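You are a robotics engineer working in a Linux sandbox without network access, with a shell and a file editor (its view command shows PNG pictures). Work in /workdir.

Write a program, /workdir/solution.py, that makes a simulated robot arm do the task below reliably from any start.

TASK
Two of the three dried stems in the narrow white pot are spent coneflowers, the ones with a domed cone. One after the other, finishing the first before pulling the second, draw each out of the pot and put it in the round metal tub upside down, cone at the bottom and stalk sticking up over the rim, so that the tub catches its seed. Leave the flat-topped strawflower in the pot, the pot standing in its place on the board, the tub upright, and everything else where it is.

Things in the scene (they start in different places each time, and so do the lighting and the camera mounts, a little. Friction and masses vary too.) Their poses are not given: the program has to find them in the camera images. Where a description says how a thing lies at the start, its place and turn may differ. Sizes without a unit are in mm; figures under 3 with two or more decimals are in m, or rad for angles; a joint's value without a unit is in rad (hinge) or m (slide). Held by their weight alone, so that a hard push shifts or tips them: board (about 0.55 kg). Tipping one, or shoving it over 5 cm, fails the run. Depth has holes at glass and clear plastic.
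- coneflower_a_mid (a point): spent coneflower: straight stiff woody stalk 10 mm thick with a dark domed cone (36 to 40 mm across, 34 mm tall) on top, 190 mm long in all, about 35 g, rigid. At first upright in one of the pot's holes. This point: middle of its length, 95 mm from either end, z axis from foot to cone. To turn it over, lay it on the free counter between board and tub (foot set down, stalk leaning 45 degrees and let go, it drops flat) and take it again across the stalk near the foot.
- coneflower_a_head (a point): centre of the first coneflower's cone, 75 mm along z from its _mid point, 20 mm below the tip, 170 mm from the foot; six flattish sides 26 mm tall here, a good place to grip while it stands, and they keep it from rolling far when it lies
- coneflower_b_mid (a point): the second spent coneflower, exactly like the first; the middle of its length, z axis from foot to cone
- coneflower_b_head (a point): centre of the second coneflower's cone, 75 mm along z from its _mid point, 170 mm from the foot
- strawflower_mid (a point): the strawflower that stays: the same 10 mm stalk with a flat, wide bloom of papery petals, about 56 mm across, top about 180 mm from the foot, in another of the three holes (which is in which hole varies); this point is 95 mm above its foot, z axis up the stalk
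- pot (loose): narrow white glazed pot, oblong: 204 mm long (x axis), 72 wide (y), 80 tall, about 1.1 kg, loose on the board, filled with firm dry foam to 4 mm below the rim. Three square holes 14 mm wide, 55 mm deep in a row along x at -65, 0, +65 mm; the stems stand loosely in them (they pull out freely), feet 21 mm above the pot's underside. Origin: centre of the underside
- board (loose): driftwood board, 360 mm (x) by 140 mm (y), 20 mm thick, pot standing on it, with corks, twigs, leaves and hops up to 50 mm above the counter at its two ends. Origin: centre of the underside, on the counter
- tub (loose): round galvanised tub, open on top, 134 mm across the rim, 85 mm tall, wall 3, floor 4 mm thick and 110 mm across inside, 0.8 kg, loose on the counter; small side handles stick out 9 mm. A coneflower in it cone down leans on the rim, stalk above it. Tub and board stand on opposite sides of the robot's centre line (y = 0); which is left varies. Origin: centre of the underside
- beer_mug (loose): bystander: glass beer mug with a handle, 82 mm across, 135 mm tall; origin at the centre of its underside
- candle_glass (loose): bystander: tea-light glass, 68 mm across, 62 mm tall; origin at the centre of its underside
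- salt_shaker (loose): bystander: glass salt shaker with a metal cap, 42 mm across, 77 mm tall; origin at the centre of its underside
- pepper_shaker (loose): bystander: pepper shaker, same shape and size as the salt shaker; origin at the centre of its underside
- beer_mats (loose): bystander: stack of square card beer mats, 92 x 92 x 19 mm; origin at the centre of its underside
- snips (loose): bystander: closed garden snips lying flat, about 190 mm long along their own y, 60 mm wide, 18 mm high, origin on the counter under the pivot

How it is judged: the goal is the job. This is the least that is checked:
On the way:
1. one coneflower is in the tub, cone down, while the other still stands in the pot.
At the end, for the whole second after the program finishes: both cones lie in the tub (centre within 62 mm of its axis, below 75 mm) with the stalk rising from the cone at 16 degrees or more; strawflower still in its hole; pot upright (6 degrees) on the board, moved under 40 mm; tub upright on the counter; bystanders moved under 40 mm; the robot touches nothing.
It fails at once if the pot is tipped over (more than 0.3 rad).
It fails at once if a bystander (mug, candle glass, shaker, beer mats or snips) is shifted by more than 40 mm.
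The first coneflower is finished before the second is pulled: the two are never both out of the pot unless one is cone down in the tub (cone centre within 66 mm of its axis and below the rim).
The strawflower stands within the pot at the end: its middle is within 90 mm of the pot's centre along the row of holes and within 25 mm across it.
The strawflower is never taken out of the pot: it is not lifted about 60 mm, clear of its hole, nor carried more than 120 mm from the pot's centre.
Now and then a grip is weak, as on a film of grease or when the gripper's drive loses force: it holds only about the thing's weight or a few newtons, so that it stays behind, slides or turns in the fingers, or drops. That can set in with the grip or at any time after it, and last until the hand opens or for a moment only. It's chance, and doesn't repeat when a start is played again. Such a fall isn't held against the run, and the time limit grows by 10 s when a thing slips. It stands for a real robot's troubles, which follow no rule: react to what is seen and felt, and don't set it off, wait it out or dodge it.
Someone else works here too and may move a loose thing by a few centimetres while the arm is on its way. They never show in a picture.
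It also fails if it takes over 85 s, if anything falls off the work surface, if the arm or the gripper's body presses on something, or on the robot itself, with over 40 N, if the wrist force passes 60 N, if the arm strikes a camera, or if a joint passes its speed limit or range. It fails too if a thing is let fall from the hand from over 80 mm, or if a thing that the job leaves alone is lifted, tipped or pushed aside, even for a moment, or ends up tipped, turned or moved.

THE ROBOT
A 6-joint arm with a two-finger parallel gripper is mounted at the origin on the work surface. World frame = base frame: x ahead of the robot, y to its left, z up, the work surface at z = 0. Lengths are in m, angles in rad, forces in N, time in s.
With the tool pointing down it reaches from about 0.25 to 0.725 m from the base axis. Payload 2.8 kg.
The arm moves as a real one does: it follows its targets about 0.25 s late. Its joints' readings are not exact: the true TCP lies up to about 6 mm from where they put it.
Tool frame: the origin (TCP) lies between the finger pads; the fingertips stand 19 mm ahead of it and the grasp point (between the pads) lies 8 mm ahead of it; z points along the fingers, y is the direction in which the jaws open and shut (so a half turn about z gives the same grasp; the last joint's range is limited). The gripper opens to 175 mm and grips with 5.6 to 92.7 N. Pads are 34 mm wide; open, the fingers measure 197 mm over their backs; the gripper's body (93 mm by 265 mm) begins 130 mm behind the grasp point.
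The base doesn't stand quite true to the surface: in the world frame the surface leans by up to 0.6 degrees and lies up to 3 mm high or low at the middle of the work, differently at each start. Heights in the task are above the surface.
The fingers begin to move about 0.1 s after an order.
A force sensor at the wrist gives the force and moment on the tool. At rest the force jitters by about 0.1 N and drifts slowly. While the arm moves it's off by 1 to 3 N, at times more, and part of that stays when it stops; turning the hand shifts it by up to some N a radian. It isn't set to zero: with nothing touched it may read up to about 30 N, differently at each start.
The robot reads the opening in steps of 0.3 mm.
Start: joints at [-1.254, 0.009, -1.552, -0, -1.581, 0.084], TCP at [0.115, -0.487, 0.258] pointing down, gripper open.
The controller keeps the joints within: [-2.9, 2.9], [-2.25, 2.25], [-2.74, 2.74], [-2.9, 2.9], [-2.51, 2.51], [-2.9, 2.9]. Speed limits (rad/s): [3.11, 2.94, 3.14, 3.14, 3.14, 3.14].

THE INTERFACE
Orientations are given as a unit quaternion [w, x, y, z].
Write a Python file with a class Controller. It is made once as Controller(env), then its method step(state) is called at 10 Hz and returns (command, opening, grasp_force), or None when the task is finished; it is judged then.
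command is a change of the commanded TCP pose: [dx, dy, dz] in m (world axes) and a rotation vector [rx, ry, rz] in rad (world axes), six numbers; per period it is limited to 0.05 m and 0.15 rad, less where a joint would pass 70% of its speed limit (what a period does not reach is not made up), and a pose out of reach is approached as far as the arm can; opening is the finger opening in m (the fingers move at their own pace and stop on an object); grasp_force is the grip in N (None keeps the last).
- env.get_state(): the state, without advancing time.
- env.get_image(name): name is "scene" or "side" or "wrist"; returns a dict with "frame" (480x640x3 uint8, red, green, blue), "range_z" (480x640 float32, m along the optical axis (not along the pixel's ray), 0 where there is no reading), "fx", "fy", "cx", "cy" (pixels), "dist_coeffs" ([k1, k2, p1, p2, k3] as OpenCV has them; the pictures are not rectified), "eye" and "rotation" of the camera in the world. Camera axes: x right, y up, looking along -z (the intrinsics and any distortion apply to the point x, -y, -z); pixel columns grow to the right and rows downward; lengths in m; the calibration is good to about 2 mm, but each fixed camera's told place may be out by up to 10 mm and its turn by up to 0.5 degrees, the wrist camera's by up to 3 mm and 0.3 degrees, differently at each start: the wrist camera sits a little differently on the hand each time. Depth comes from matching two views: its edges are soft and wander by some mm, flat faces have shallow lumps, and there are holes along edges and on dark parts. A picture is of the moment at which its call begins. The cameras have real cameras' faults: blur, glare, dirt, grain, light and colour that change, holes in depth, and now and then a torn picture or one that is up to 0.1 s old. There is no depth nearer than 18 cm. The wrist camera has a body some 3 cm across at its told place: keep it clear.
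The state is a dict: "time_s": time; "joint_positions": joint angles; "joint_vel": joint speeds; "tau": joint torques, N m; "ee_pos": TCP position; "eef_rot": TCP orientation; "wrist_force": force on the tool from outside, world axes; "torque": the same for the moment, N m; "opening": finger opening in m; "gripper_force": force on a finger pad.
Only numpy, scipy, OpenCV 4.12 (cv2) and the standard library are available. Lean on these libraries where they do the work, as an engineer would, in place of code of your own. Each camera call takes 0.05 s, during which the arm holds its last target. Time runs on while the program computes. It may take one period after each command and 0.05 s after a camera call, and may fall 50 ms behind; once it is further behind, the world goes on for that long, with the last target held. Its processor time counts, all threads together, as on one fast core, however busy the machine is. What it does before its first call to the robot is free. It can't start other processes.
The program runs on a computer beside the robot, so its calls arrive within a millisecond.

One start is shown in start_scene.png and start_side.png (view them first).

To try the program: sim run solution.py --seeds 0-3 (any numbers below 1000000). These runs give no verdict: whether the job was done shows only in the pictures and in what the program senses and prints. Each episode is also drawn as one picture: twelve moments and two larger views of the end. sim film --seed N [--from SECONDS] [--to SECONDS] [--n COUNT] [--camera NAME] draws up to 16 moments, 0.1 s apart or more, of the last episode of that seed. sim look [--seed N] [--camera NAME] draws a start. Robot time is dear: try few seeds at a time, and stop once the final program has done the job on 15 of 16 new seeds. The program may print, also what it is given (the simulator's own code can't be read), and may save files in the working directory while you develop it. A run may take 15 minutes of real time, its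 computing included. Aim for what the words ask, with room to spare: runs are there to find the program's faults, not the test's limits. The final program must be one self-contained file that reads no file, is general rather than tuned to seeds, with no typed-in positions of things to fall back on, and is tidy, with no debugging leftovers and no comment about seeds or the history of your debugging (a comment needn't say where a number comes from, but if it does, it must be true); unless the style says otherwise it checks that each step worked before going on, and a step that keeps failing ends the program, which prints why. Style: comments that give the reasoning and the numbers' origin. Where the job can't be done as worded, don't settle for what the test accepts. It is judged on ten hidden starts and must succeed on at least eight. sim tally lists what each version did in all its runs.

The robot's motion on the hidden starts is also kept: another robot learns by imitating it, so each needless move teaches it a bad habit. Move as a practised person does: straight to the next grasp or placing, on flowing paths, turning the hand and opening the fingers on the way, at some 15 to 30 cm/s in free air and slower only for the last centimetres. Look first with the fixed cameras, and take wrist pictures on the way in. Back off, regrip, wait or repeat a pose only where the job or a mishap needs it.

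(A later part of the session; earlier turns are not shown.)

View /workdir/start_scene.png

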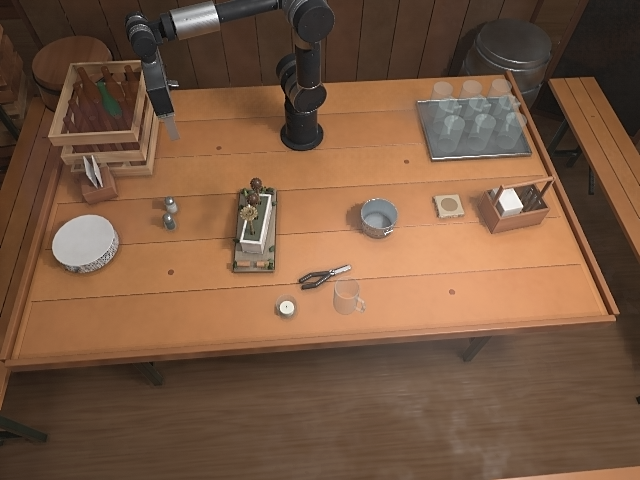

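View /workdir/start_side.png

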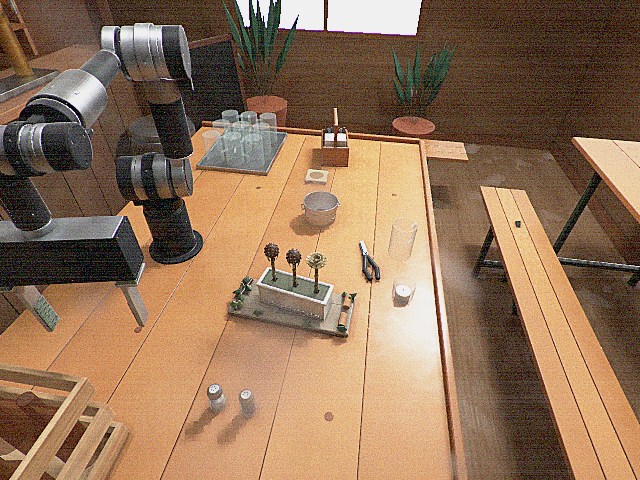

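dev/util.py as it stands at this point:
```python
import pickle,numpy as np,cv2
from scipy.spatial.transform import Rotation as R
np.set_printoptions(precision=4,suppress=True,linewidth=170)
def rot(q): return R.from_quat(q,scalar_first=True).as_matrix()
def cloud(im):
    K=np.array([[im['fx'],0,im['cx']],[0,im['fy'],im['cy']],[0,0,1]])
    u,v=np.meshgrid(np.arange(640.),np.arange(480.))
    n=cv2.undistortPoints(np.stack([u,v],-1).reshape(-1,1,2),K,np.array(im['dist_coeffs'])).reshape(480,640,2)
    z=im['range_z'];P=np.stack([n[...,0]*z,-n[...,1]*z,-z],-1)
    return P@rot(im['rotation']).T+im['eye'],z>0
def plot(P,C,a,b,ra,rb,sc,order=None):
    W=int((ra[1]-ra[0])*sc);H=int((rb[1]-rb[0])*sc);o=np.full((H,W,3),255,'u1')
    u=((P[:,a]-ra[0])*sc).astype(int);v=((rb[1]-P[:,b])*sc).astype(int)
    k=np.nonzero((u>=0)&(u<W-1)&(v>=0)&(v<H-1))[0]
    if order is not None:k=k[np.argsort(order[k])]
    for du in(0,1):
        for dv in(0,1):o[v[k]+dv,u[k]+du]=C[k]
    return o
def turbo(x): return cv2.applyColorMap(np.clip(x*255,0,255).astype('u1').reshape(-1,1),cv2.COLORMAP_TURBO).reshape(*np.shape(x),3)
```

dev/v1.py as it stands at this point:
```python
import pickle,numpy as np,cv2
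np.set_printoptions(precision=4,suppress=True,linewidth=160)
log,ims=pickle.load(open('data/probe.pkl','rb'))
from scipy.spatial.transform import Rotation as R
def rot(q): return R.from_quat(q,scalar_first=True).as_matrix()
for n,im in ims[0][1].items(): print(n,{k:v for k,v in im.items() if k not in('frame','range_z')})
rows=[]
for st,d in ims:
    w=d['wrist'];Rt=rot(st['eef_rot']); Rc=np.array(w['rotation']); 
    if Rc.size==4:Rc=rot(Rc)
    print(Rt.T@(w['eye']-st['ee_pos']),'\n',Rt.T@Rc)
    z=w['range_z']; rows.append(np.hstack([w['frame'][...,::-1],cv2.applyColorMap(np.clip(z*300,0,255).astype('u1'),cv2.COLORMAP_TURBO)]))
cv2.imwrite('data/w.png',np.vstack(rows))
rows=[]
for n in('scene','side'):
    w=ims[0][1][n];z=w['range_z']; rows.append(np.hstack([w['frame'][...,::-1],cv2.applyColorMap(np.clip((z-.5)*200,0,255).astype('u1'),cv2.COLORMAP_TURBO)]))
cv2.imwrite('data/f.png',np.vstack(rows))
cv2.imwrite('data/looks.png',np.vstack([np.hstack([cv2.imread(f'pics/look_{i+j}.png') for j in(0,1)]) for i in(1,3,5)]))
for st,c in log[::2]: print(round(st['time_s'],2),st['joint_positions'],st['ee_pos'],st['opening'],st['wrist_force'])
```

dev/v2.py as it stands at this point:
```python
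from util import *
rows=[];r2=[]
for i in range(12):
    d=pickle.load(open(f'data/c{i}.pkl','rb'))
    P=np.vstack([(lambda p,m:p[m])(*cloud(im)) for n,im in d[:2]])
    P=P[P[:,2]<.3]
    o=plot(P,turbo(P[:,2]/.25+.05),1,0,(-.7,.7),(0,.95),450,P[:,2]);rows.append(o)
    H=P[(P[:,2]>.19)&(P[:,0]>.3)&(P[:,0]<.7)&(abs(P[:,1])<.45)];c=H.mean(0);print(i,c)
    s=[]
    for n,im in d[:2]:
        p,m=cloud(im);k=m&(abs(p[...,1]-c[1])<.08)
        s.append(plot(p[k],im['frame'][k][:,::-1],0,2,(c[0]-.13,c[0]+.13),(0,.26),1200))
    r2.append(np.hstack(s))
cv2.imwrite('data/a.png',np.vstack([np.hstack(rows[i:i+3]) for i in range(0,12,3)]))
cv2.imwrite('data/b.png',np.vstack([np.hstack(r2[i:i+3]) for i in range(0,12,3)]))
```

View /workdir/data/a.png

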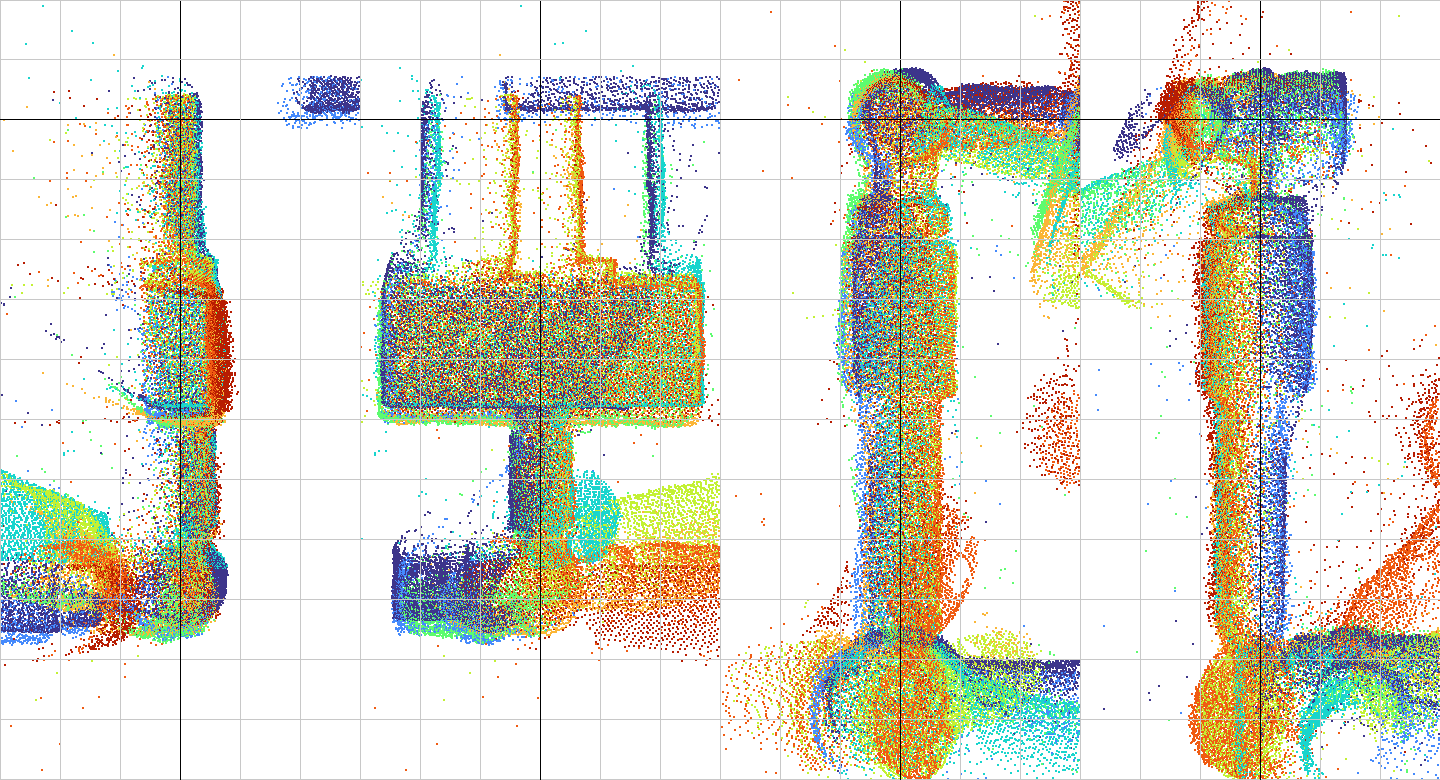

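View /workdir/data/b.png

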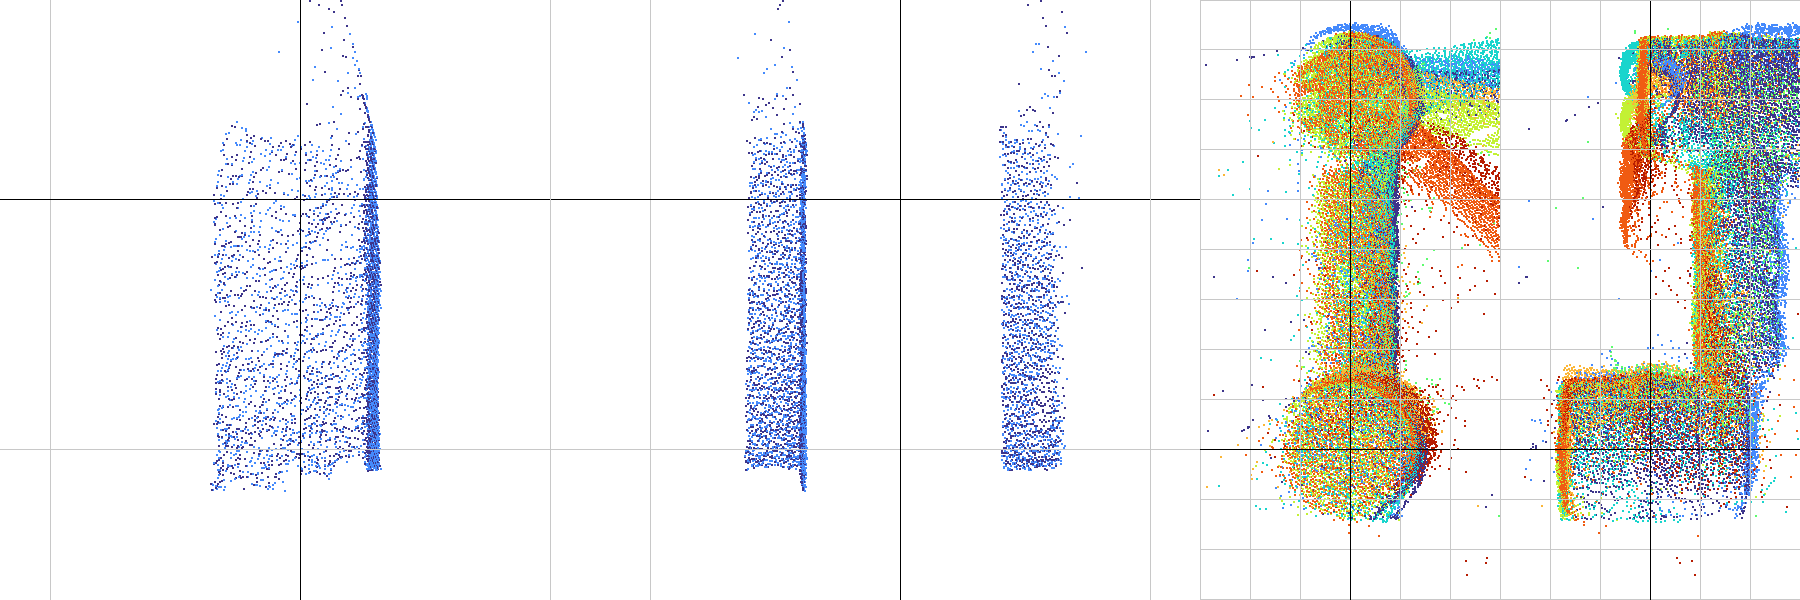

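```bash
cd /workdir; cat > dev/p1_geom.py <<'E'
"""Move two spent coneflowers from their pot into a tub, cone down.

Each stalk is taken from the side, drawn straight out of its hole and turned
over in one swing on the way to the tub, so it need not be laid down and taken
again. The fixed cameras give the layout, the wrist camera corrects it on the
way in and watches the stem in the fingers. A stem that slips is taken again
from wherever it ends up.

Lengths are in m. Sizes of things and of the hand come from the task text
unless a comment says otherwise.
"""
import itertools
from typing import NamedTuple

import cv2
import numpy as np
from scipy import ndimage, optimize, spatial
from scipy.spatial.transform import Rotation

cv2.setNumThreads(1)  # processor time is charged for all threads together

PERIOD = 0.1
UP = np.array([0.0, 0.0, 1.0])

STALK_R = 0.005
CONE_R = 0.019
STEM_LEN = 0.170  # foot to the centre of the cone
BLOOM_R = 0.028
HOLE_PITCH = 0.065
HOLE_DEPTH = 0.055
POT_HALF = np.array([0.102, 0.036])
POT_TOP = 0.100  # board 20 + pot 80
HEAD_Z = 0.211  # board 20 + foot 21 + STEM_LEN
TUB_H = 0.085
TUB_FLOOR = 0.004
TUB_R_LOW, TUB_R_TOP = 0.056, 0.0655  # middle of the wall, at floor and rim

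GRASP_POINT = np.array([0.0, 0.0, 0.008])  # in the tool frame
OPEN_TAKE = 0.046  # 18 mm either side of a stalk, 26 mm from its neighbours
OPEN_RELEASE = 0.020  # there is little room in the tub
GRIP_FORCE = 40.0


class GiveUp(Exception):
    """A step keeps failing; the message says which."""


# ---------------------------------------------------------------- geometry

def unit(v):
    return v / np.maximum(np.linalg.norm(v, axis=-1, keepdims=True), 1e-9)


def norm(v):
    return np.sqrt(np.einsum("...i,...i->...", v, v))


def matrix(quat):
    return Rotation.from_quat(quat, scalar_first=True).as_matrix()


def turn(rotvec):
    return Rotation.from_rotvec(rotvec).as_matrix()


def about(axis, angle):
    """Rotation matrices about the y (1) or z (2) axis."""
    i, j = (axis + 1) % 3, (axis + 2) % 3
    m = np.zeros(np.shape(angle) + (3, 3))
    m[..., axis, axis] = 1
    m[..., i, i] = m[..., j, j] = np.cos(angle)
    m[..., j, i] = np.sin(angle)
    m[..., i, j] = -m[..., j, i]
    return m


def heading(angle):
    return np.stack([np.cos(angle), np.sin(angle), np.zeros_like(angle)], -1)


def triad(x, y):
    """Frames whose first axis is x and whose second is as near y as can be."""
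    z = unit(np.cross(x, y))
    return np.stack([x, np.cross(z, x), z], -1)


def combinations(*choices):
    """One array per argument, together listing every combination."""
    return [g.ravel() for g in np.meshgrid(*choices, indexing="ij")]


class Stem(NamedTuple):
    head: np.ndarray  # centre of the cone
    axis: np.ndarray  # unit vector from foot to cone

    def at(self, below_head):
        return self.head - np.multiply.outer(below_head, self.axis)

    def moved(self, shift):
        return Stem(self.head + shift, self.axis)

    def to_world(self, pos, rot):
        return Stem(pos + rot @ self.head, rot @ self.axis)

    def to_tool(self, pos, rot):
        return Stem((self.head - pos) @ rot, self.axis @ rot)

    def distance(self, points, head_radius=CONE_R):
        """Signed distance from the surface: a ball on a round stalk."""
        d = points - self.head.astype(points.dtype)
        square = np.einsum("...i,...i->...", d, d)
        along = -(d @ self.axis.astype(points.dtype))
        foot = np.clip(along, 0, STEM_LEN - STALK_R)
        stalk = np.sqrt(np.maximum(square - 2 * along * foot + foot ** 2, 0))
        return np.minimum(np.sqrt(square) - head_radius, stalk - STALK_R)


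def tub_wall_distance(points, tub):
    """Distance from the middle of the flared wall; tub is its base centre."""
    d = points - tub.astype(points.dtype)
    r, z = norm(d[..., :2]) - TUB_R_LOW, d[..., 2]
    flare = TUB_R_TOP - TUB_R_LOW
    t = np.clip((r * flare + z * TUB_H) / (flare ** 2 + TUB_H ** 2), 0, 1)
    return np.sqrt((r - t * flare) ** 2 + (z - t * TUB_H) ** 2)


# --------------------------------------------------------------------- arm
# Link lengths were fitted to logged joint angles and TCP poses.

SHOULDER_Z, UPPER_ARM, FOREARM, HAND = 0.289, 0.3514, 0.4953, 0.3879
ELBOW_SIDE, WRIST_SIDE = 0.0087, -0.0504
JOINT_RANGE = np.array([2.9, 2.25, 2.74, 2.9, 2.51, 2.9])


def tool_rotation(q):
    return (about(2, q[..., 0]) @ about(1, q[..., 1] - q[..., 2])
            @ about(2, q[..., 3]) @ about(1, -q[..., 4])
            @ about(2, q[..., 5] + np.pi))


def inverse_kinematics(pos, rot):
    """Joints for TCP poses (elbow up, wrist bent as at the start).

    The wrist's sideways offset depends on the answer, so the closed form for
    a plain wrist is iterated. Returns the joints and the room, in rad, to the
    nearest limit or singularity (negative where there is no solution).
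    """
    centre = pos - HAND * rot[..., 2]
    wrist = centre
    for _ in range(7):
        r = np.sqrt(np.maximum(norm(wrist[..., :2]) ** 2 - ELBOW_SIDE ** 2, 1e-6))
        h = wrist[..., 2] - SHOULDER_Z
        q1 = np.arctan2(wrist[..., 1], wrist[..., 0]) - np.arctan2(ELBOW_SIDE, r)
        bend = np.arccos(np.clip((r * r + h * h - UPPER_ARM ** 2 - FOREARM ** 2)
                                 / (2 * UPPER_ARM * FOREARM), -1, 1))
        q2 = np.arctan2(r, h) - np.arctan2(FOREARM * np.sin(bend),
                                           UPPER_ARM + FOREARM * np.cos(bend))
        forearm = about(2, q1) @ about(1, q2 + bend)
        side = unit(np.cross(forearm[..., 2], rot[..., 2]))
        last, wrist = wrist, centre - WRIST_SIDE * side
    m = np.swapaxes(forearm, -1, -2) @ rot
    q4 = np.arctan2(m[..., 1, 2], m[..., 0, 2])
    q5 = -np.arccos(np.clip(m[..., 2, 2], -1, 1))
    q6 = np.arctan2(-m[..., 2, 1], m[..., 2, 0])
    q = np.stack([q1, q2, -bend, q4, q5, q6], -1)
    # Keep off the stretched elbow and wrist, and keep the wide gripper body
    # off the forearm, which it nears as the wrist folds.
    room = np.minimum.reduce([(JOINT_RANGE - abs(q)).min(-1), bend - 0.35,
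                              -q5 - 0.3, q5 + 2.2])
    return q, np.where(norm(wrist - last) < 0.002, room, -1.0)


def balls(xs, ys, zs, radius):
    return np.column_stack(combinations(xs, ys, zs, [radius]))


# The hand as balls (x, y, z, radius) in the tool frame. The length of the
# body, the neck behind it and the arm's radii were read off depth pictures.
BODY_BALLS = np.vstack([
    balls([0], np.linspace(-0.088, 0.088, 4), [-0.165, -0.21], 0.048),
    balls([-0.036, 0.036], np.linspace(-0.122, 0.122, 7), [-0.132, -0.24], 0.014),
    balls([0], [0], [-0.28, -0.33], 0.035),
    balls([0.079], [0.015], [-0.224], 0.025),  # wrist camera
])


def finger_balls(opening):
    y = opening / 2 + 0.0055
    return np.vstack([balls([-0.0115, 0.0115], [-y, y], [0.0135, 0, -0.018], 0.0062),
                      balls([-0.0115, 0.0115], [-y, y], [-0.04, -0.065, -0.09], 0.008)])


def stem_balls(stem):
    stalk = stem.at(np.linspace(0.03, STEM_LEN - STALK_R, 8))
    return np.vstack([np.r_[stem.head, CONE_R], np.c_[stalk, np.full(8, STALK_R)]])


def place_balls(shape, pos, rot):
    return (pos[:, None] + shape[:, :3] @ np.swapaxes(rot, 1, 2)).astype(np.float32)


def arm_balls(q):
    """Centres and radii of balls along the forearm and the wrist's housing."""
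    base = about(2, q[:, 0])
    elbow = (SHOULDER_Z * UP + ELBOW_SIDE * base[..., 1]
             + UPPER_ARM * (base @ about(1, q[:, 1]))[..., 2])
    forearm = base @ about(1, q[:, 1] - q[:, 2]) @ about(2, q[:, 3])
    shape = np.vstack([balls([0], [0], np.linspace(0, FOREARM - 0.06, 8), 0.052),
                       balls([0], [-0.055, -0.005, 0.045], [FOREARM], 0.052)])
    return place_balls(shape, elbow, forearm), shape[:, 3]

E
cat > dev/p2_see.py <<'E'

# -------------------------------------------------------------- perception

class Camera:
    """Turns one camera's pictures into points in the world."""

    def __init__(self, env, name, stride=1):
        self.env, self.name, self.stride = env, name, stride
        self.rays = None

    def look(self):
        """Take a picture; returns its points and their brightness."""
        image = self.env.get_image(self.name)
        n = self.stride
        if self.rays is None:
            self.lens = np.array([[image["fx"], 0, image["cx"]],
                                  [0, image["fy"], image["cy"]], [0, 0, 1]])
            self.distortion = np.asarray(image["dist_coeffs"], float)
            pixels = np.mgrid[0:480:n, 0:640:n][::-1].reshape(2, -1).T
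            xy = cv2.undistortPoints(pixels[:, None].astype(np.float32),
                                     self.lens, self.distortion)[:, 0]
            self.rays = np.c_[xy[:, 0], -xy[:, 1], -np.ones(len(xy))].astype(np.float32)
        self.eye = np.asarray(image["eye"], float)
        self.rot = matrix(image["rotation"])
        self.depth = cv2.medianBlur(image["range_z"], 3)
        # Soft edges smear points between a thing and its background: drop
        # pixels whose neighbours differ by more than a steep face explains.
        box = np.ones((3, 3), np.uint8)
        nearest = cv2.erode(np.where(self.depth > 0, self.depth, np.float32(9)), box)
        sharp = cv2.dilate(self.depth, box) - nearest < 0.03 * self.depth
        keep = sharp[::n, ::n].ravel() & (self.depth[::n, ::n].ravel() > 0)
        local = self.rays[keep] * self.depth[::n, ::n].reshape(-1, 1)[keep]
        shade = image["frame"][::n, ::n, 1].ravel()[keep]
        return local @ self.rot.T + self.eye, shade

    def look_levelled(self):
        """As look, with the told pose corrected so that the counter is z = 0."""
        points, shade = self.look()
        near = points[in_reach(points) & (abs(points[:, 2]) < 0.04)]
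        if len(near) < 1000:
            return points[:0], shade[:0]
        slope_x, slope_y, height = fit_plane(near[::7])
        level = turn([-slope_y, slope_x, 0])
        self.eye, self.rot = level @ (self.eye - height * UP), level @ self.rot
        return (points - height * UP) @ level.T, shade

    def gap_behind(self, points):
        """How far beyond each point the last picture saw (nan: no reading)."""
        local = (points - self.eye.astype(points.dtype)) @ self.rot.astype(points.dtype)
        z = np.maximum(-local[..., 2], 1e-3)
        x, y = local[..., 0] / z, -local[..., 1] / z
        r2 = np.minimum(x * x + y * y, 1.5)
        k1, k2, _, _, k3 = self.distortion.tolist()
        gain = 1 + r2 * (k1 + r2 * (k2 + r2 * k3))
        u = np.rint(self.lens[0, 0] * x * gain + self.lens[0, 2]).astype(int)
        v = np.rint(self.lens[1, 1] * y * gain + self.lens[1, 2]).astype(int)
        seen = np.pad(self.depth, 1)[np.clip(v + 1, 0, 481), np.clip(u + 1, 0, 641)]
        return np.where(seen > 0, seen - z, np.nan)


def in_reach(points):
    """The arm's reach ahead of its base, with a little to spare."""
    r = norm(points[:, :2])
    return (r > 0.22) & (r < 0.85) & (points[:, 0] > 0.2)


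def fit_plane(points):
    """(a, b, c) of z = a x + b y + c through the bulk of the points."""
    design = np.c_[points[:, :2], np.ones(len(points))]
    plane = np.array([0, 0, np.median(points[:, 2])])
    for band in (0.015, 0.008, 0.005, 0.004):
        on = abs(design @ plane - points[:, 2]) < band
        plane = np.linalg.lstsq(design[on], points[on, 2], rcond=None)[0]
    return plane


def clusters(points, cell):
    """Index arrays of the groups that touch on a grid seen from above."""
    if not len(points):
        return []
    ij = ((points[:, :2] - points[:, :2].min(0)) / cell).astype(int)
    grid = np.zeros(ij.max(0) + 1, bool)
    grid[tuple(ij.T)] = True
    labels, count = ndimage.label(grid, np.ones((3, 3)))
    label = labels[tuple(ij.T)]
    return [np.flatnonzero(label == k + 1) for k in range(count)]


def find_pot(points):
    """Centre and row direction of the pot-sized patch at the pot's height."""
    top = points[in_reach(points) & (abs(points[:, 2] - POT_TOP + 0.002) < 0.008)]
    for group in sorted(clusters(top, 0.006), key=len, reverse=True)[:4]:
        corners = cv2.boxPoints(cv2.minAreaRect(top[group, :2].astype(np.float32)))
        short, long = sorted(np.diff(corners[:3], axis=0), key=np.linalg.norm)
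        if np.all(abs(norm(np.array([long, short])) - 2 * POT_HALF) < 0.025):
            return np.r_[corners.mean(0), 0], unit(np.r_[long, 0])
    return None


def strawflower_votes(points, shade, holes):
    """Per hole, how much its head looks like the strawflower (None: unseen).

    The bloom is paler than a cone, wider, and 10 mm lower at its top. Each
    cue is divided by about the difference it shows between the two kinds.
    """
    high = abs(points[:, 2] - HEAD_Z - 0.005) < 0.025
    points, shade = points[high], shade[high]
    votes = []
    for hole in holes:
        mine = norm(points[:, :2] - hole[:2]) < HOLE_PITCH / 2
        if mine.sum() < 12:
            return None
        head = points[mine]
        spread = np.percentile(norm(head[:, :2] - head[:, :2].mean(0)), 85)
        votes.append(np.log(np.median(shade[mine]) + 10.0) / 0.6 + spread / 0.008
                     - np.percentile(head[:, 2], 93) / 0.008)
    return np.array(votes) - np.median(votes)


def find_tub(points, near=None):
    """Base centre of the tub, or None if too little of its rim is seen.

    Points at rim height vote for centres one rim radius away; the best centre
    is then refined on the whole wall, and the height on the rim.
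    """
    base = 0.0 if near is None else near[2]
    points = points[(points[:, 2] > base + 0.02) & (points[:, 2] < base + TUB_H + 0.02)]
    points = points[in_reach(points) if near is None else norm(points[:, :2] - near[:2]) < 0.15]
    rim = points[abs(points[:, 2] - base - TUB_H + 0.009) < 0.014]
    if len(rim) < 40:
        return None
    cell, half = 0.003, 34
    low = rim[:, :2].min(0) - half * cell
    ij = np.rint((rim[:, :2] - low) / cell).astype(int)
    grid = np.zeros(ij.max(0) + half, np.float32)
    grid[tuple(ij.T)] = 1
    off = np.hypot(*np.mgrid[-half:half + 1, -half:half + 1]) * cell - (TUB_R_TOP - 0.001)
    # Anything filled inside or just outside the ring counts against it.
    ring = np.where(abs(off) < 0.004, 1.0, np.where((abs(off) > 0.01) & (off < 0.03), -0.5, 0))
    votes = cv2.filter2D(grid, -1, ring.astype(np.float32), borderType=cv2.BORDER_CONSTANT)
    tub = np.r_[low + cell * np.array(np.unravel_index(votes.argmax(), votes.shape)), base]
    wall = points[tub_wall_distance(points, tub) < 0.01]
    wall = wall[::len(wall) // 800 + 1]
    if len(wall) < 40:
        return None

    def off_wall(xy):
        flare = (wall[:, 2] - base) / TUB_H * (TUB_R_TOP - TUB_R_LOW)
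        return norm(wall[:, :2] - xy) - TUB_R_LOW - flare

    tub[:2] = optimize.least_squares(off_wall, tub[:2], loss="soft_l1", f_scale=0.002,
                                     max_nfev=8).x
    wall = points[tub_wall_distance(points, tub) < 0.006]
    sector = (np.arctan2(*(wall[:, :2] - tub[:2]).T) // (np.pi / 12)).astype(int) + 12
    tops = np.zeros(25)
    np.maximum.at(tops, sector, wall[:, 2])
    tops = tops[tops > base + TUB_H - 0.015]
    if len(tops) < 11:  # of 24 sectors
        return None
    tub[2] = np.median(tops) - TUB_H
    return tub


class Clutter:
    """Distance to everything on the counter but the pot, stems and tub.

    Space counts as filled, from the counter up, until a fixed camera has seen
    through it. That takes in the glass, which gives no depth at all.
    """

    CELL = 0.0125
    LOW = np.array([-0.2, -0.9, 0.0125], np.float32)
    SHAPE = (96, 144, 30)

    def __init__(self, cameras, clouds, is_excluded):
        cells = np.moveaxis(np.indices(self.SHAPE, np.float32), 0, -1) * self.CELL + self.LOW
        filled = np.ones(self.SHAPE, bool)
        for camera in cameras:
            filled[filled] = ~(camera.gap_behind(cells[filled]) > 0.004)
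        filled = np.logical_and.accumulate(filled, axis=2)
        for points in clouds:  # overhangs, such as handles
            index = np.rint((points - self.LOW) / self.CELL).astype(int)
            index = index[((index >= (0, 0, 2)) & (index < self.SHAPE)).all(1)]
            count = np.bincount(np.ravel_multi_index(index.T, self.SHAPE), minlength=filled.size)
            filled |= count.reshape(self.SHAPE) >= 3
        filled[filled] = ~is_excluded(cells[filled])
        self.filled = filled
        self.field = ((ndimage.distance_transform_edt(~filled) - 0.5) * self.CELL).astype(np.float32)

    def distance(self, points):
        index = np.rint((points - self.LOW) / self.CELL).astype(np.int32)
        inside = np.clip(index, 0, np.array(self.SHAPE, np.int32) - 1)
        above = np.maximum(index[..., 2] - inside[..., 2], 0) * np.float32(self.CELL)
        return self.field[inside[..., 0], inside[..., 1], inside[..., 2]] + above

E
cat > dev/t_fixed.py <<'E'
import sys,time;sys.path.insert(0,'dev')
from util import *
exec(open('dev/p1_geom.py').read()+open('dev/p2_see.py').read())
class Env:
    def __init__(s,d): s.d=d
    def get_image(s,n): return [im for k,im in s.d if k==n][0]
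q=np.array([[-1.2544,0.0089,-1.553,0.0001,-1.5809,0.0835]])
log,_=pickle.load(open('data/probe.pkl','rb'))
for st,c in log[::25]:
    print(inverse_kinematics(st['ee_pos'][None],matrix(st['eef_rot'])[None])[0]-st['joint_positions'],abs(tool_rotation(st['joint_positions'])-matrix(st['eef_rot'])).max())
rows=[]
for i in range(12):
    e=Env(pickle.load(open(f'data/c{i}.pkl','rb')));cams=[Camera(e,n) for n in('side','scene')];cl=[]
    for c in cams:
        t=time.process_time();p,s=c.look_levelled();t1=time.process_time();pot=find_pot(p);tub=find_tub(p);cl.append(p)
        v=None if pot is None else strawflower_votes(p,s,[pot[0]+k*HOLE_PITCH*pot[1]*np.sign(pot[1][0]) for k in(-1,0,1)])
        print(i,c.name,pot and pot[0],pot and round(np.degrees(np.arctan(pot[1][1]/pot[1][0])),1),tub,v,round(t1-t,3),round(time.process_time()-t1,3))
    t=time.process_time();C=Clutter(cams,cl,lambda p:np.zeros(len(p),bool));print(time.process_time()-t)
    H=(C.filled*np.arange(1,31)).max(2)*C.CELL
    rows.append(cv2.resize(turbo(H[::-1]/.3),None,fx=4,fy=4,interpolation=0))
cv2.imwrite('data/a.png',np.vstack([np.hstack(rows[i:i+3]) for i in range(0,12,3)]))
E
export OMP_NUM_THREADS=1 OPENBLAS_NUM_THREADS=1; python3 dev/t_fixed.py
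```

View /workdir/data/a.png

```text
[[-0.0001 -0.      0.     -0.     -0.0001 -0.0001]] 2.220446049250313e-16
[[-0.0002  0.      0.0001  0.     -0.0001 -0.0002]] 2.220446049250313e-16
[[-0.0001  0.      0.0001 -0.     -0.     -0.0001]] 2.220446049250313e-16
[[-0.0001  0.      0.0001 -0.      0.     -0.0002]] 3.3306690738754696e-16
0 side [0.4245 0.2194 0.    ] -5.6 [ 0.424  -0.2194 -0.0069] [ 0.     -0.4538  1.4507] 0.149 0.036
0 scene [0.4238 0.2277 0.    ] -5.9 [ 0.4243 -0.2116 -0.0105] [-0.0354  0.      1.8246] 0.103 0.028
0.17587836699999992
1 side [ 0.5516 -0.1854  0.    ] 10.0 [ 0.4464  0.1735 -0.0083] [ 0.      2.8695 -0.1114] 0.101 0.034
1 scene None None [ 0.451   0.1793 -0.0105] None 0.095 0.03
0.20810443000000012
2 side [0.4846 0.1795 0.    ] -13.2 [ 0.4471 -0.2201 -0.0079] [-0.2415  2.1352  0.    ] 0.088 0.034
2 scene None None None None 0.062 0.017
0.15039216499999997
3 side [ 0.3888 -0.3481  0.    ] 1.1 [ 0.5433  0.2656 -0.0073] [ 0.     -0.3199  2.3547] 0.073 0.024
3 scene [ 0.3874 -0.3549  0.    ] 3.2 [ 0.5333  0.261  -0.0108] [-0.8515  0.      1.4849] 0.065 0.025
0.1848643769999998
4 side [0.4813 0.3396 0.    ] -12.5 [ 0.4828 -0.187  -0.0079] [ 1.8128  0.     -0.0643] 0.081 0.027
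4 scene [0.4771 0.3407 0.    ] -11.7 None [ 1.7895  0.     -0.5226] 0.08 0.031
0.1717493529999996
5 side [ 0.5441 -0.2345  0.    ] -6.9 [ 0.4468  0.3162 -0.0087] [-0.003   0.      2.3639] 0.063 0.023
5 scene [ 0.5483 -0.2374  0.    ] -7.4 [ 0.4489  0.3098 -0.0104] [-0.0024  0.      1.5213] 0.06 0.023
0.14356006100000007
6 side [0.4302 0.2422 0.    ] -10.5 [ 0.5532 -0.1599 -0.0065] [ 0.      0.9589 -0.1847] 0.081 0.03
6 scene [0.4351 0.2306 0.    ] -12.6 None [-0.2623  2.3696  0.    ] 0.083 0.032
0.19123966599999997
7 side [ 0.5988 -0.2186  0.    ] -11.7 [ 0.5336  0.3377 -0.0072] [ 0.     -0.0195  2.6457] 0.066 0.03
7 scene [ 0.5957 -0.211   0.    ] -13.2 [ 0.5343  0.3426 -0.0121] [-0.2315  0.      2.0451] 0.089 0.034
0.17613121200000004
8 side [0.4573 0.2577 0.    ] 5.1 [ 0.4268 -0.2322 -0.0074] [-0.4704  1.2502  0.    ] 0.082 0.02
8 scene [0.471 0.263 0.   ] 3.3 None [-0.1602  2.2749  0.    ] 0.075 0.029
0.13905978900000004
9 side [ 0.5364 -0.2105  0.    ] 0.9 [ 0.4692  0.3075 -0.0068] [-0.0011  2.2954  0.    ] 0.071 0.031
9 scene [ 0.5404 -0.2081  0.    ] 0.3 [ 0.4748  0.3159 -0.0106] [-0.475   2.5277  0.    ] 0.085 0.034
0.19524910999999978
10 side [0.5692 0.2468 0.    ] -9.6 [ 0.5923 -0.3829 -0.0065] [ 2.1773  0.     -0.1582] 0.091 0.029
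10 scene [0.5816 0.2424 0.    ] -4.7 [ 0.5993 -0.3815 -0.0105] [ 1.8009  0.     -0.2478] 0.091 0.031
0.17531651999999998
11 side [0.4756 0.1652 0.    ] -9.5 [ 0.4115 -0.344  -0.0058] [ 1.1794  0.     -0.3896] 0.086 0.028
11 scene [0.4657 0.157  0.    ] -7.4 [ 0.4023 -0.3522 -0.0124] [ 1.2877  0.     -0.3075] 0.081 0.028
0.16398875199999985
```

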